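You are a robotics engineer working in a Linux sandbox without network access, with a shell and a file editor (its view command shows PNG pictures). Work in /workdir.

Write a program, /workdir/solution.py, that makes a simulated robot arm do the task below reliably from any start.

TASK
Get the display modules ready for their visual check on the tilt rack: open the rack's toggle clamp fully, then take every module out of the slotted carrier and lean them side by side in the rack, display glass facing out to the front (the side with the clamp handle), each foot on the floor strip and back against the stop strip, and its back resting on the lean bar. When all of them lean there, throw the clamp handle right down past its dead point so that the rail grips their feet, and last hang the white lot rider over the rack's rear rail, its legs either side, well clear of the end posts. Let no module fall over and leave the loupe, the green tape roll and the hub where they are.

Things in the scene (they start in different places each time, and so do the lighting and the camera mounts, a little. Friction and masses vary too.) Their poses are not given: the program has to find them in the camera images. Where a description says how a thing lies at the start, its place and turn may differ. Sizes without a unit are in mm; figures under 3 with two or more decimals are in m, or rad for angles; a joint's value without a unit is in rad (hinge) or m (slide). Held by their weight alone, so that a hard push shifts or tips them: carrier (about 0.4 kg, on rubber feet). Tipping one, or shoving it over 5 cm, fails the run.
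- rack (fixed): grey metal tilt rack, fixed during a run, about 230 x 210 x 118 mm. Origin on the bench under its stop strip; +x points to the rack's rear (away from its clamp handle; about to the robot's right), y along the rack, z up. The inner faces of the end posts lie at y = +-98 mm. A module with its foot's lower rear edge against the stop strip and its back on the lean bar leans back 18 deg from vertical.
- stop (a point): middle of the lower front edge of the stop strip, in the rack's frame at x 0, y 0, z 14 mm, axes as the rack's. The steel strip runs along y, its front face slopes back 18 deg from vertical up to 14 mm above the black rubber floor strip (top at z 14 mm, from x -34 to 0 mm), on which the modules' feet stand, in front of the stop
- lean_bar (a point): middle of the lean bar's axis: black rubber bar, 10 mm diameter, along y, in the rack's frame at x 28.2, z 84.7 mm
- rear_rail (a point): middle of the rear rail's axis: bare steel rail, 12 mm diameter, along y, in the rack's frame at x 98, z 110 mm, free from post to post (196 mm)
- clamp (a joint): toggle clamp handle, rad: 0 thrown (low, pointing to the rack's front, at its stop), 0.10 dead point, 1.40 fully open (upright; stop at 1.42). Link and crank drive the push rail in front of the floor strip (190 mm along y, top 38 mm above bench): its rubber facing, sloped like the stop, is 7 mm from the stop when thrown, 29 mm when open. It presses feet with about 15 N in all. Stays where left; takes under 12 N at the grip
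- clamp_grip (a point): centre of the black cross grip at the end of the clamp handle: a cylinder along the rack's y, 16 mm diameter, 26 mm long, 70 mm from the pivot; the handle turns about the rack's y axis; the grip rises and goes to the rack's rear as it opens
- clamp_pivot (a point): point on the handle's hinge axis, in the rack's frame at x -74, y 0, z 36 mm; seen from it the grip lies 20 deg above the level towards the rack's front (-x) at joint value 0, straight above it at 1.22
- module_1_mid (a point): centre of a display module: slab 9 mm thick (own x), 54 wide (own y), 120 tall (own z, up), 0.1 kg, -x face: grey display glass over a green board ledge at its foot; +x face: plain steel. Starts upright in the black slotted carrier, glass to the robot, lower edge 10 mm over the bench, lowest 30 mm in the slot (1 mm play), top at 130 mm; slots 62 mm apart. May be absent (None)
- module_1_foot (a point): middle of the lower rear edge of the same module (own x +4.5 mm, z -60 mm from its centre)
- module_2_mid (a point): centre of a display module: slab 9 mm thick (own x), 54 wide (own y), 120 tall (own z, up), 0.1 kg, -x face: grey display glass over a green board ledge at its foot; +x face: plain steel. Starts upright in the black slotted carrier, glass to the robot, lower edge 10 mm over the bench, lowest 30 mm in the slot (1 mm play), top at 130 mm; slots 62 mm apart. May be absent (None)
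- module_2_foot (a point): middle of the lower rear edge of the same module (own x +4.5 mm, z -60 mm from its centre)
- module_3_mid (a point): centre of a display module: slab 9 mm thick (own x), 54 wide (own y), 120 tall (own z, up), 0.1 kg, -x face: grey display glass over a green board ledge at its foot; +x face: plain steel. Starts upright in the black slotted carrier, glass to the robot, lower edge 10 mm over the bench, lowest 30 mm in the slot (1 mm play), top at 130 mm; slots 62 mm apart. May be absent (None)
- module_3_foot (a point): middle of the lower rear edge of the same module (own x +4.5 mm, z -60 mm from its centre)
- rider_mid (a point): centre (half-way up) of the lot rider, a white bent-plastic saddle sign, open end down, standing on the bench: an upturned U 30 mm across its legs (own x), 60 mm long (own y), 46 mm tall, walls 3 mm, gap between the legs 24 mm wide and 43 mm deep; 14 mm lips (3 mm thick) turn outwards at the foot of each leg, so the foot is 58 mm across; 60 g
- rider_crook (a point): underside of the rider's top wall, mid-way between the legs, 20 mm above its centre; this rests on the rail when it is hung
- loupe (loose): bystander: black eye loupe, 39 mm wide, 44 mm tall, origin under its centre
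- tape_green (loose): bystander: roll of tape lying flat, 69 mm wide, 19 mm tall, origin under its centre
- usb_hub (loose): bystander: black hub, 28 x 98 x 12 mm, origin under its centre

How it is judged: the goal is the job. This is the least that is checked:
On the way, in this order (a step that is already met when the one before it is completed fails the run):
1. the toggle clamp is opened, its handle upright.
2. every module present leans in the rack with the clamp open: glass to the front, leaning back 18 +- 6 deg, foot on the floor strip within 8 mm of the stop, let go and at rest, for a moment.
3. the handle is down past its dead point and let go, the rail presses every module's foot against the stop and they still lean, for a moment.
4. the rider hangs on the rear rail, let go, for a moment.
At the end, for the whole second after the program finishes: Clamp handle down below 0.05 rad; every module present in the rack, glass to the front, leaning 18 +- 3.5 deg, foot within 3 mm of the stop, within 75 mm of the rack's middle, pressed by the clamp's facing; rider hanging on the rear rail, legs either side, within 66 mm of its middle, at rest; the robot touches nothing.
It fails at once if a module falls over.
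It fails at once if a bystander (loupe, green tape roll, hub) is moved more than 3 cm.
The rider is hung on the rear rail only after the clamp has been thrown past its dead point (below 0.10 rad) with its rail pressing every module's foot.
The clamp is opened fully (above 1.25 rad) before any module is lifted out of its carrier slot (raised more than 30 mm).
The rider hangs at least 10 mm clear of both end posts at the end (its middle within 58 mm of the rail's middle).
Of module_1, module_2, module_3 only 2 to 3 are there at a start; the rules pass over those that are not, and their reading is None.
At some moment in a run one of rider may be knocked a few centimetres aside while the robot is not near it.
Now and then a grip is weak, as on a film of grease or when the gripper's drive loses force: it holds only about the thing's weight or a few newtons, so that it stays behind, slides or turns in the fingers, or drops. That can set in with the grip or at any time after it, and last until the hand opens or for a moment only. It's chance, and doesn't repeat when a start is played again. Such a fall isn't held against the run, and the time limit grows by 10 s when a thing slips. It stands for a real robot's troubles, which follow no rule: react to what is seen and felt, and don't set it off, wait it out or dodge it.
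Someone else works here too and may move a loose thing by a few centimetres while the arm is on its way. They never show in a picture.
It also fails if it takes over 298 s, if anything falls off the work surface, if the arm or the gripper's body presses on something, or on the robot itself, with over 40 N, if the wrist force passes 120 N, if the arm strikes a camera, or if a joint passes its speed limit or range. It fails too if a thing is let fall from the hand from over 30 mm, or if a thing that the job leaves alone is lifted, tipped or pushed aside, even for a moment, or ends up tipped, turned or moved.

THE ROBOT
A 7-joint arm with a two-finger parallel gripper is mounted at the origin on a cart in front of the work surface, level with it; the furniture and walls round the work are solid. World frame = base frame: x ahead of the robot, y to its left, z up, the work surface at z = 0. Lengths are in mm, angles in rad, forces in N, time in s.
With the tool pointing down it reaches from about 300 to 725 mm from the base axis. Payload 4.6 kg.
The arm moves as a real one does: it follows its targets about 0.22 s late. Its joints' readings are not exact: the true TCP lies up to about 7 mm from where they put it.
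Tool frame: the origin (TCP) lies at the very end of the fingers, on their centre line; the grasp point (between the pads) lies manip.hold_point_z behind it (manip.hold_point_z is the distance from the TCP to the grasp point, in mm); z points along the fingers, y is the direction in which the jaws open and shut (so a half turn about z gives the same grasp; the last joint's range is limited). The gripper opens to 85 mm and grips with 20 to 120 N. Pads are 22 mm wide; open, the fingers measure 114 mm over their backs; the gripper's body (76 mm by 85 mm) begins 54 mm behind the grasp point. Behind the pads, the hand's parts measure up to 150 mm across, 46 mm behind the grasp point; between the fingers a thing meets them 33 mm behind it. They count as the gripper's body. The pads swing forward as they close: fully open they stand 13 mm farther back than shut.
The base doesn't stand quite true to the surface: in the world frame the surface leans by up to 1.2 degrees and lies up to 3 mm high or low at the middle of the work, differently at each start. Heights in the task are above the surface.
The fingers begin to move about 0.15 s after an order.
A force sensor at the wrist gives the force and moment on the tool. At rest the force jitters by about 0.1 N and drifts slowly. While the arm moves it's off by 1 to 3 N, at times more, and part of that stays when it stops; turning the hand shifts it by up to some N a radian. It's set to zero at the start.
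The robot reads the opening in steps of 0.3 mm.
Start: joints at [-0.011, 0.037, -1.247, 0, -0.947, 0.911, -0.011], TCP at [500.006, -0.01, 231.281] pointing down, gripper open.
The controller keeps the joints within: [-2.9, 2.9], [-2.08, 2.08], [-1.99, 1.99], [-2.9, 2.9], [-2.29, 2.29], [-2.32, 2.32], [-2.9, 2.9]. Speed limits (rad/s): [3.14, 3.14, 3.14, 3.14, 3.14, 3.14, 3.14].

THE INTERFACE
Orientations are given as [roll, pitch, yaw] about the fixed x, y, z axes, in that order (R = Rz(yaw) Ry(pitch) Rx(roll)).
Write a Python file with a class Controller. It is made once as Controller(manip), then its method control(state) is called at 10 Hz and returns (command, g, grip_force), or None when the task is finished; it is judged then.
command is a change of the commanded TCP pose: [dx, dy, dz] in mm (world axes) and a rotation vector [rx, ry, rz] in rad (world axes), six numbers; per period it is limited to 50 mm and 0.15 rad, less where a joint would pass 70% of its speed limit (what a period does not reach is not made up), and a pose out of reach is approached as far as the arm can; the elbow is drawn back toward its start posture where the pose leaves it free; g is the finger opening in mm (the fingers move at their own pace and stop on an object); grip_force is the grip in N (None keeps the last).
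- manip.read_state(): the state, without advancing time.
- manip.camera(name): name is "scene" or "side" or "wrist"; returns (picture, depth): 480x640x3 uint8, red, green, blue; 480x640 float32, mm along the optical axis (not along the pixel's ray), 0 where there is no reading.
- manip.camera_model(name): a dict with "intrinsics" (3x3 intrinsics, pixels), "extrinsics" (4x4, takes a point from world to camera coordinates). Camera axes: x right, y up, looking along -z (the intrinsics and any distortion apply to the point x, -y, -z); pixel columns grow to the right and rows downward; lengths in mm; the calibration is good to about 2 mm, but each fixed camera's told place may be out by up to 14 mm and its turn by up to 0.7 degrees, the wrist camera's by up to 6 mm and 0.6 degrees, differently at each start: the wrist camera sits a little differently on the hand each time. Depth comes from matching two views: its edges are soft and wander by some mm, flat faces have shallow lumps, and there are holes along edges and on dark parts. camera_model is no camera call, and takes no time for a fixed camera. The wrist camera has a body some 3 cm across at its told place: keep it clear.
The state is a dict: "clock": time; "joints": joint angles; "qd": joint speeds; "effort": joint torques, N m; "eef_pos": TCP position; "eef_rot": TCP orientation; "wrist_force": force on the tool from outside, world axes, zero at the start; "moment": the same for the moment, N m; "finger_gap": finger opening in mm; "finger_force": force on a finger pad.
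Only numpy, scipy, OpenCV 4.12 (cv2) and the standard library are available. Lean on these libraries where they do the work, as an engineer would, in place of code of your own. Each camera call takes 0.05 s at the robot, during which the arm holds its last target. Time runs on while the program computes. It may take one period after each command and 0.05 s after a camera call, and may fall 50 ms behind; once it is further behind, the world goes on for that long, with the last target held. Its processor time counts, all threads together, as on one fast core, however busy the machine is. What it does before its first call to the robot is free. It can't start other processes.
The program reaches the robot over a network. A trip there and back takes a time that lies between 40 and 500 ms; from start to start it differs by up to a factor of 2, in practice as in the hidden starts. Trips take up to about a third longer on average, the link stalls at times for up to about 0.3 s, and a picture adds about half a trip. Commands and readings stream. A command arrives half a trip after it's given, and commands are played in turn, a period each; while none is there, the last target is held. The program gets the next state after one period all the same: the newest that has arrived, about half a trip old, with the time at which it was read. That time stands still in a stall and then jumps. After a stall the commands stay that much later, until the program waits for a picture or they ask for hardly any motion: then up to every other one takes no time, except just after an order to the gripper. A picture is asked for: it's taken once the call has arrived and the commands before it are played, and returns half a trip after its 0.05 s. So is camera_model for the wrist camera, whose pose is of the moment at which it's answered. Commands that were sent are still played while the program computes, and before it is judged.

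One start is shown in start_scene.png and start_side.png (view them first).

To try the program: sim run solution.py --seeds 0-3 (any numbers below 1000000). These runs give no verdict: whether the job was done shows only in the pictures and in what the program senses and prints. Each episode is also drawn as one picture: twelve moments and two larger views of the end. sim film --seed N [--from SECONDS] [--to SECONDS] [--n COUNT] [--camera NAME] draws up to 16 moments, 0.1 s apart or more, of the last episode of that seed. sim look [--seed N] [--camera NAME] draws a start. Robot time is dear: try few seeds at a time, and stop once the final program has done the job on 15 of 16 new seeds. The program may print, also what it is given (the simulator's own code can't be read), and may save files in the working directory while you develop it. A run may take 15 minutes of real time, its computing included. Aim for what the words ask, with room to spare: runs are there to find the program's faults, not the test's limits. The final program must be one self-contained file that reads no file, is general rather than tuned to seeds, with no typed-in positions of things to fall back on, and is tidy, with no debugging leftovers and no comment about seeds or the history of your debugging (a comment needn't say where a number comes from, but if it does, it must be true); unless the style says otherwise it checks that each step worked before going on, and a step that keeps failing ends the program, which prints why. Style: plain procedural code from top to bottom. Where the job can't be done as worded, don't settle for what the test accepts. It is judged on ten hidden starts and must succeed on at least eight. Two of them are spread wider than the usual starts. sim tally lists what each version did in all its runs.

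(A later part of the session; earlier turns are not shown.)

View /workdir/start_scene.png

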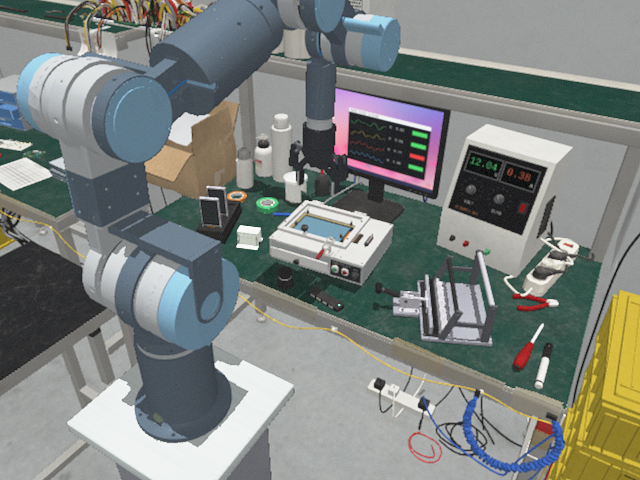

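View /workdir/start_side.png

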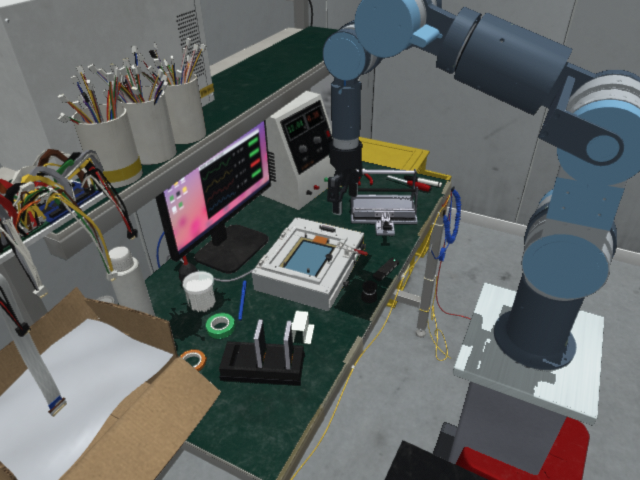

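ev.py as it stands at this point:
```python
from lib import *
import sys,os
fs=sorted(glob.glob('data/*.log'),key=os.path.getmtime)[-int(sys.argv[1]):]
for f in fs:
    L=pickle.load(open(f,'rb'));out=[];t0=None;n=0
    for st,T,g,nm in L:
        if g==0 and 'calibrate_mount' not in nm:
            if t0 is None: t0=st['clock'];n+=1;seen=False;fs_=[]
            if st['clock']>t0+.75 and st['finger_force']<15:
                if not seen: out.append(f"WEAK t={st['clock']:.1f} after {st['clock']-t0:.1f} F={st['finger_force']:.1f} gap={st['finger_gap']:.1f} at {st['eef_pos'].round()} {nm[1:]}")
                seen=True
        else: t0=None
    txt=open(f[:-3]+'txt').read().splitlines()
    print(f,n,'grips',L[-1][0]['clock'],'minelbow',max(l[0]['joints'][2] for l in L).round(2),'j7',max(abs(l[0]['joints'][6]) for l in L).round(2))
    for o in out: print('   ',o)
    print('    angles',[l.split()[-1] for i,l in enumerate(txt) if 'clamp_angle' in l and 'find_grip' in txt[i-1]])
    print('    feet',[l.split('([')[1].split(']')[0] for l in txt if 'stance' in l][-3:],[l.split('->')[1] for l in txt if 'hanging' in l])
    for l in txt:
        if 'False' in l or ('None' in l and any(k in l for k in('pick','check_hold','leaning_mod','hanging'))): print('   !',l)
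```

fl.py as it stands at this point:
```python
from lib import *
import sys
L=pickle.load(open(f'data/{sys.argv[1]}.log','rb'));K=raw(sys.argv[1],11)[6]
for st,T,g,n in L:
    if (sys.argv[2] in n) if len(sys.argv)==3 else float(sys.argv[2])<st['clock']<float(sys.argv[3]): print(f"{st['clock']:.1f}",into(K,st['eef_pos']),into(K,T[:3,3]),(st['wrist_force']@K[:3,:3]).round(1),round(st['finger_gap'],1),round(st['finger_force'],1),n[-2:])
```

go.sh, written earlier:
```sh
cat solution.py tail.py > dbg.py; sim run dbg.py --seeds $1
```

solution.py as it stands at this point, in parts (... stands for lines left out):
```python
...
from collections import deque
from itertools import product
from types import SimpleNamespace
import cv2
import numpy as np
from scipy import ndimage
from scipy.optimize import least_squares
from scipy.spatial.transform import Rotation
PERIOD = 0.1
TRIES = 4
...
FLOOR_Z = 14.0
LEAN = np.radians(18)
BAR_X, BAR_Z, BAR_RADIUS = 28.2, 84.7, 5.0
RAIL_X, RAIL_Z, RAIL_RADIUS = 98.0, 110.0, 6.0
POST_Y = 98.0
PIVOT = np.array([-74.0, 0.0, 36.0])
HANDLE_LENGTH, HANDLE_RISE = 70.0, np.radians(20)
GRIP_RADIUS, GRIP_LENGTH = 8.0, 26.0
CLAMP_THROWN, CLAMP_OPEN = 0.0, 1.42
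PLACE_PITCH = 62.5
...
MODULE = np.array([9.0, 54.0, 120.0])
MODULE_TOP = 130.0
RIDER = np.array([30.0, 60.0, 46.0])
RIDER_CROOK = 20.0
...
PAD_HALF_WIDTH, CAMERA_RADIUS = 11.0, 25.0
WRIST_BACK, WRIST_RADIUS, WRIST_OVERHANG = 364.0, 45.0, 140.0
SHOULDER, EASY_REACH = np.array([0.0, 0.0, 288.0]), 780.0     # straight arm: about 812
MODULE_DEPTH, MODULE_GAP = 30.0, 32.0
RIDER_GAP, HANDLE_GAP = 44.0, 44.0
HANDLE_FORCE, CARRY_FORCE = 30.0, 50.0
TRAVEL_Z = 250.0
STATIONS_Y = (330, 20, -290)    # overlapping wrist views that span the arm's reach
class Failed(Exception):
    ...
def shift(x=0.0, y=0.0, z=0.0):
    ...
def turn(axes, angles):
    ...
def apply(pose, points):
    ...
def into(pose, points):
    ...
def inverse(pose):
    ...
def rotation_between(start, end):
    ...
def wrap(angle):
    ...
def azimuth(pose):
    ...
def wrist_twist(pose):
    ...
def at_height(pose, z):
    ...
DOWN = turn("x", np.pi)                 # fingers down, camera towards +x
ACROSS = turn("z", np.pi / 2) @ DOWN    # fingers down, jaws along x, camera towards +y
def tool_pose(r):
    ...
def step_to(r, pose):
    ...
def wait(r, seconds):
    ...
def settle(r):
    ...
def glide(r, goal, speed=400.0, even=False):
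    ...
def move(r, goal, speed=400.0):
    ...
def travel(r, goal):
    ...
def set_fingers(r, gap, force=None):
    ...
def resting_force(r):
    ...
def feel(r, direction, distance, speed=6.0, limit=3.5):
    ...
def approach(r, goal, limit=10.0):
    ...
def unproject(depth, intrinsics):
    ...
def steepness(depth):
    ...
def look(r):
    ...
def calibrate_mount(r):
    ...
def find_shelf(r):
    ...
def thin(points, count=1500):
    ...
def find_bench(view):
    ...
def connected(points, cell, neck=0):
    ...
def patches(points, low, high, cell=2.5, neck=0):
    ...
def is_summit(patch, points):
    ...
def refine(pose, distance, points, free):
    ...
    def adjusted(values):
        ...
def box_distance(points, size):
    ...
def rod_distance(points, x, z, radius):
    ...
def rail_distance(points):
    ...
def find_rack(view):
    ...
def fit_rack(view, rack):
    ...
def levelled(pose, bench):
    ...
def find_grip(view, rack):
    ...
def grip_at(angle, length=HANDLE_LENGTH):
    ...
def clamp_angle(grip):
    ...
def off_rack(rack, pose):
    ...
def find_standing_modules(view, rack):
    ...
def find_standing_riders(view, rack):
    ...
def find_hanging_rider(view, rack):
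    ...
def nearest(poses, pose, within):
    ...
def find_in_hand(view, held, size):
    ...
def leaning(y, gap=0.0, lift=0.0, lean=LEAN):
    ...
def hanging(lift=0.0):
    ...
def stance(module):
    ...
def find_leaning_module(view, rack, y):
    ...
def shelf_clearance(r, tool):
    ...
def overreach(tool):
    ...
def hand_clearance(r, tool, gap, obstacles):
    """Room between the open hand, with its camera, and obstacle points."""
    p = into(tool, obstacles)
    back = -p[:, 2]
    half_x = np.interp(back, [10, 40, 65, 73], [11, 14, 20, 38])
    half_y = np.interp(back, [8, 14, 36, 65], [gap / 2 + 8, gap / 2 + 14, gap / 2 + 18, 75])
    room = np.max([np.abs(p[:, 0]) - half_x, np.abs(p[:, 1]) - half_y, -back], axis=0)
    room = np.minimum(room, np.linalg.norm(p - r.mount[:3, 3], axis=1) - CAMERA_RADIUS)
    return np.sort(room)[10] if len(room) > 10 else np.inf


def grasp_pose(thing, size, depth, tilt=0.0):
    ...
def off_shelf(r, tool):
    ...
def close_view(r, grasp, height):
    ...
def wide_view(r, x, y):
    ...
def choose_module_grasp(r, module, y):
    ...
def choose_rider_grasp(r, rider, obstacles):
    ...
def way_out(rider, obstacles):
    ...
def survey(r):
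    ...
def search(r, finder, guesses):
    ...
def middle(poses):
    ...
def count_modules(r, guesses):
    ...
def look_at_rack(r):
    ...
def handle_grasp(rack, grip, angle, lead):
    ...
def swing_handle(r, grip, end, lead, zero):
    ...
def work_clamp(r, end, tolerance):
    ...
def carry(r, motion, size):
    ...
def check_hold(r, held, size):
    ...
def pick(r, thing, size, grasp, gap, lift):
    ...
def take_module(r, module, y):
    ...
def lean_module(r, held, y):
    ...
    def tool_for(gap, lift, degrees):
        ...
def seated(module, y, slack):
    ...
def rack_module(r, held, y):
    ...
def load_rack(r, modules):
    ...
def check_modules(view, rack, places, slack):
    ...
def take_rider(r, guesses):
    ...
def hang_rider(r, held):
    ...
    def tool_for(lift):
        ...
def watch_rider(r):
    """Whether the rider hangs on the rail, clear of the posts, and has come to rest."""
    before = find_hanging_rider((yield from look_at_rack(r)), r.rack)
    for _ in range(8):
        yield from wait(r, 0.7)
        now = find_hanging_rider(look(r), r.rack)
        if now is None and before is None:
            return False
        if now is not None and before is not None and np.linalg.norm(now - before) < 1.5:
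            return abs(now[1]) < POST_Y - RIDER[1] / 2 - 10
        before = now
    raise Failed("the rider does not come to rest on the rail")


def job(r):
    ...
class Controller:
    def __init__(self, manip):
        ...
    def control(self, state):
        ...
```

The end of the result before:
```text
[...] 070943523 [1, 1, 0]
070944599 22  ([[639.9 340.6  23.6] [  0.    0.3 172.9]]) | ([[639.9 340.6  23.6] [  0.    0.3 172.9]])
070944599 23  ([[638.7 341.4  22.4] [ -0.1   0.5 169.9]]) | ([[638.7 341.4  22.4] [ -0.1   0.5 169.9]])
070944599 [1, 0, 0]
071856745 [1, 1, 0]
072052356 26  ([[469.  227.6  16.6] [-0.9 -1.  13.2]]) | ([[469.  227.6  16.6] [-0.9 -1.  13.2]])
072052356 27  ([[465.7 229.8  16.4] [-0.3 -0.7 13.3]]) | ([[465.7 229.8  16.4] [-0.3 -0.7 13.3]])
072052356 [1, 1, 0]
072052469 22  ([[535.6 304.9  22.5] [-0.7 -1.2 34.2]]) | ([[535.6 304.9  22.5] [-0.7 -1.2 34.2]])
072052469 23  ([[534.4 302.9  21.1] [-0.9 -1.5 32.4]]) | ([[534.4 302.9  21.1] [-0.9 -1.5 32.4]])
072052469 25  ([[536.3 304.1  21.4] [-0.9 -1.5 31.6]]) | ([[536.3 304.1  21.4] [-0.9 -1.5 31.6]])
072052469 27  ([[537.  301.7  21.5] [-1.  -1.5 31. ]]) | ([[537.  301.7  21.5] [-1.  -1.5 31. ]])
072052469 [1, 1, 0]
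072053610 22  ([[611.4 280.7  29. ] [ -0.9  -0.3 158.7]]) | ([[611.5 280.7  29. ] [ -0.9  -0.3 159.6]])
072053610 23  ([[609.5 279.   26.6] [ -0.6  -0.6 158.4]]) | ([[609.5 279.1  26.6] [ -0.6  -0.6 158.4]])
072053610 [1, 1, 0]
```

```bash
cd /workdir; python3 - <<'E'
s=open('solution.py').read()
def rep(a,b):
    global s
    assert s.count(a)==1,a
    s=s.replace(a,b)
rep("half_y = np.interp(back, [8, 14, 36, 65], [gap / 2 + 8, gap / 2 + 14, gap / 2 + 18, 75])","half_y = np.interp(back, [8, 14, 36, 45, 65], [*(gap / 2 + np.array([8, 13, 14, 25])), 75])")
rep('''            return abs(now[1]) < POST_Y - RIDER[1] / 2 - 10
''','''            if abs(now[1]) > POST_Y - RIDER[1] / 2 - 15:
                raise Failed("the rider hangs too near an end post")
            return True
''')
open('solution.py','w').write(s)
E
bash go.sh 14-16 | grep -v picture; bash go.sh 20| grep -v picture; python3 ev.py 4; for f in $(ls -t data/*.txt|head -4); do grep choose_ $f | cut -c1-130; done
```

```text
seed 14: ran (161.07 s, 0.84 s of it while the program computed)
  peaks (forces smoothed over 0.04 s; joint_speed as a share of its limit): {'wrist_N': 48.13, 'joint_speed': 0.48}; upsets: ['rider knocked at 19.4 s']
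  printed:
    id 072809200
    Job done.
seed 15: ran (126.29 s, 0.58 s of it while the program computed)
  peaks (forces smoothed over 0.04 s; joint_speed as a share of its limit): {'wrist_N': 44.84, 'joint_speed': 0.42}; upsets: ['rider knocked at 28.5 s']
  printed:
    id 072809863
    Job done.
seed 16: ran (167.73 s, 0.88 s of it while the program computed)
  peaks (forces smoothed over 0.04 s; joint_speed as a share of its limit): {'wrist_N': 41.0, 'joint_speed': 0.45}; upsets: ['rider was moved 20 mm at 3.1 s']
  printed:
    id 072809980
    Job done.
3 run
seed 20: ran (131.21 s, 0.53 s of it while the program computed)
  peaks (forces smoothed over 0.04 s; joint_speed as a share of its limit): {'wrist_N': 52.43, 'joint_speed': 0.48}; upsets: ['rider was moved 26 mm at 33.6 s']
  printed:
    id 073331693
    Job done.
1 run
data/072809863.log 5 grips 124.5583 minelbow -0.5 j7 1.32
    angles ['-0.00', '1.40', '1.40', '-0.00']
    feet [' -2.2 -29.2  14.5', '-2.1 32.6 14.5', ' -2.3 -28.5  14.6'] [' [ 96.8   0.9 119.3]', ' [ 97.3   1.2 119.3]']
data/072809200.log 6 grips 159.1667 minelbow -0.48 j7 1.78
    angles ['0.00', '1.42', '1.43', '0.00']
    feet [' 0.  63.9 14. ', '-0.9  3.2 14. ', ' -0.4 -57.4  13.8'] [' [ 95.7   3.1 119.1]', ' [ 96.2   3.4 119.1]']
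data/072809980.log 7 grips 165.925 minelbow -0.39 j7 2.09
    WEAK t=139.6 after 2.8 F=8.1 gap=29.9 at [447. 137. 100.] ['take_rider', 'carry']
    angles ['0.01', '1.40', '1.39', '0.01']
    feet ['-0.9 63.1 14.3', '-0.8  2.6 13.9', ' -2.2 -58.5  14.4'] [' [ 97.6   2.3 119.4]', ' [ 97.8   2.7 119.2]']
data/073331693.log 5 grips 129.3583 minelbow -0.38 j7 2.05
    WEAK t=42.1 after 3.5 F=9.5 gap=8.8 at [525. 378. 238.] ['load_rack', 'rack_module', 'carry']
    angles ['0.00', '1.42', '1.41', '0.00']
    feet ['  0.1 -29.1  13.9', '-0.4 32.4 13.9', '  0.  -28.6  13.8'] [' [ 96.8   1.9 119.5]', ' [ 96.8   2.2 119.1]']
  34.7 choose_module_grasp -> [[527.3 376.   94.5] [179.2   1.2 111.6]]
  61.3 choose_module_grasp -> [[585.6 397.3  95.8] [179.1   5.2 111.6]]
 105.9 choose_rider_grasp -> ([[413.9 221.4  17.1] [   0.3    1.1 -176.4]], [[414.  221.4  12.1] [-178.9   -0.3  -86.4]])
 108.8 choose_rider_grasp -> ([[414.2 219.2  17.3] [   0.2    1.7 -178.7]], [[414.4 219.2  12.3] [-178.3   -0.2  -88.7]])
  33.9 choose_module_grasp -> [[468.7 355.   99.6] [179.6   0.5 121.9]]
  59.9 choose_module_grasp -> [[521.  387.9  99.3] [179.6   0.6 123. ]]
  85.9 choose_module_grasp -> [[572.9 421.5  99.3] [179.6   0.5 122.6]]
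 129.6 choose_rider_grasp -> ([[454.  122.5  24.4] [   0.6    0.4 -174.5]], [[454.1 122.5  19.4] [-179.6   -0.6  -84.5]])
 132.3 choose_rider_grasp -> ([[453.1 122.3  23.8] [   0.3    0.5 -172.7]], [[451.6 134.2  18.8] [-179.5  -20.3  -82.9]])
 143.0 choose_rider_grasp -> ([[445.7 183.1  23.8] [ -0.4  -0.6 -12.5]], [[445.8 183.   18.8] [179.4   0.4  77.5]])
 145.5 choose_rider_grasp -> ([[445.7 184.   23.4] [ -0.3  -0.7 -12.8]], [[445.8 184.   18.4] [179.3   0.3  77.2]])
  35.3 choose_module_grasp -> [[438.2 391.7  96.6] [179.3   0.5 117.4]]
  62.0 choose_module_grasp -> [[493.2 420.3  97.1] [179.3   0.4 117.1]]
  89.0 choose_module_grasp -> [[547.8 448.9  98.7] [179.3  -7.5 118.1]]
 135.3 choose_rider_grasp -> ([[637.8 180.9  25.2] [   0.1    1.4 -173.9]], [[637.9 180.9  20.2] [-178.5   19.9  -83.4]])
 138.2 choose_rider_grasp -> ([[636.3 177.2  23.2] [   0.6    1.6 -173.9]], [[636.4 177.2  18.2] [-178.4   -0.6  -84. ]])
  33.3 choose_module_grasp -> [[442.2 263.5  99.1] [179.2  -0.4 101.7]]
  58.3 choose_module_grasp -> [[503.2 275.6  99.9] [179.2  -0.3 102. ]]
 101.8 choose_rider_grasp -> ([[548.1 180.1  21.5] [ 1.3 -0.5 -0.1]], [[548.1 180.2  16.5] [179.5  -1.3  89.9]])
 104.6 choose_rider_grasp -> ([[547.5 176.8  21.7] [ 0.5 -0.6 -1. ]], [[547.6 176.8  16.7] [179.4  -0.5  89. ]])
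```

```bash
cd /workdir; sim film --seed 16 --from 137.5 --to 142 --n 12 --camera side; sim film --seed 14 --from 89 --to 96 --n 6 --camera side; python3 fl.py 072809980 138.6 140.6; ls -t pics | head -8
```

```text
picture: /workdir/pics/part_0_16.png
picture: /workdir/pics/part_1_14.png
138.7 [-408.64   86.12   40.53] [-408.69   85.88   47.22] [-2.4 -2.  -0.8] 29.4 52.1 ['take_rider', 'carry']
138.8 [-408.65   86.11   40.62] [-408.59   85.82   55.11] [-2.1 -2.1 -0.6] 29.4 52.1 ['take_rider', 'carry']
138.9 [-408.64   86.06   41.42] [-408.46   85.73   65.34] [-2.4 -1.6 -1. ] 29.4 52.1 ['take_rider', 'carry']
139.0 [-408.62   86.     43.79] [-408.31   85.63   77.45] [-2.  -1.8 -1. ] 29.4 52.1 ['take_rider', 'carry']
139.1 [-408.55   85.99   49.32] [-408.15   85.51   90.96] [-2.5 -1.5 -0.8] 29.4 52.1 ['take_rider', 'carry']
139.2 [-408.47   86.01   56.29] [-407.97   85.39  105.41] [-2.7 -1.6 -1.8] 29.4 52.1 ['take_rider', 'carry']
139.3 [-408.4    86.02   66.93] [-407.79   85.26  120.33] [-2.4 -1.9 -0.9] 29.4 52.1 ['take_rider', 'carry']
139.4 [-408.39   85.98   77.6 ] [-407.6    85.14  135.25] [-1.7 -2.5 -1.2] 29.4 52.1 ['take_rider', 'carry']
139.5 [-408.47   85.88   91.51] [-407.43   85.01  149.7 ] [-1.7 -1.6 -0.5] 29.4 51.9 ['take_rider', 'carry']
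139.6 [-408.42   85.78  103.82] [-407.26   84.9   163.22] [-1.5 -1.   0.1] 29.9 8.1 ['take_rider', 'carry']
139.7 [-407.94   85.76  119.31] [-407.11   84.8   175.33] [-1.7 -1.5  0.3] 29.9 2.9 ['take_rider', 'carry']
139.8 [-407.66   85.73  133.82] [-406.99   84.71  185.56] [-2.4 -1.8  0. ] 16.8 0.0 ['take_rider', 'carry']
139.9 [-407.47   85.61  146.78] [-406.96   84.69  187.87] [-1.8 -2.5 -0.1] 2.1 0.0 ['glide', 'step_to']
140.0 [-407.26   85.47  161.17] [-406.89   84.65  192.94] [-2.1 -2.2  0.9] 0.0 0.0 ['glide', 'step_to']
140.1 [-407.08   85.34  172.08] [-406.83   84.6   198.02] [-3.1 -2.4  0.7] 0.0 0.0 ['glide', 'step_to']
140.2 [-406.94   85.27  180.67] [-406.8    84.59  200.32] [-2.2 -2.2  0.2] 0.0 0.0 ['glide', 'step_to']
140.3 [-406.91   84.97  186.97] [-406.7    84.44  201.51] [-1.9 -2.2  0.6] 0.0 0.0 ['glide', 'step_to']
140.4 [-406.83   84.83  192.23] [-406.41   84.02  204.89] [-2.3 -2.   1. ] 0.0 0.0 ['glide', 'step_to']
140.5 [-406.75   84.83  196.17] [-405.95   83.36  210.18] [-2.1 -2.   0.7] 0.0 0.0 ['glide', 'step_to']
140.6 [-406.7    84.74  199.24] [-405.35   82.5   217.11] [-2.2 -1.7 -0.3] 5.9 0.0 ['glide', 'step_to']
part_1_14.png
part_0_16.png
film_23_20.png
film_22_16.png
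film_22_15.png
film_22_14.png
m.png
film_19_12.png
```

View /workdir/pics/part_0_16.png

View /workdir/pics/part_1_14.png

View /workdir/pics/film_22_16.png

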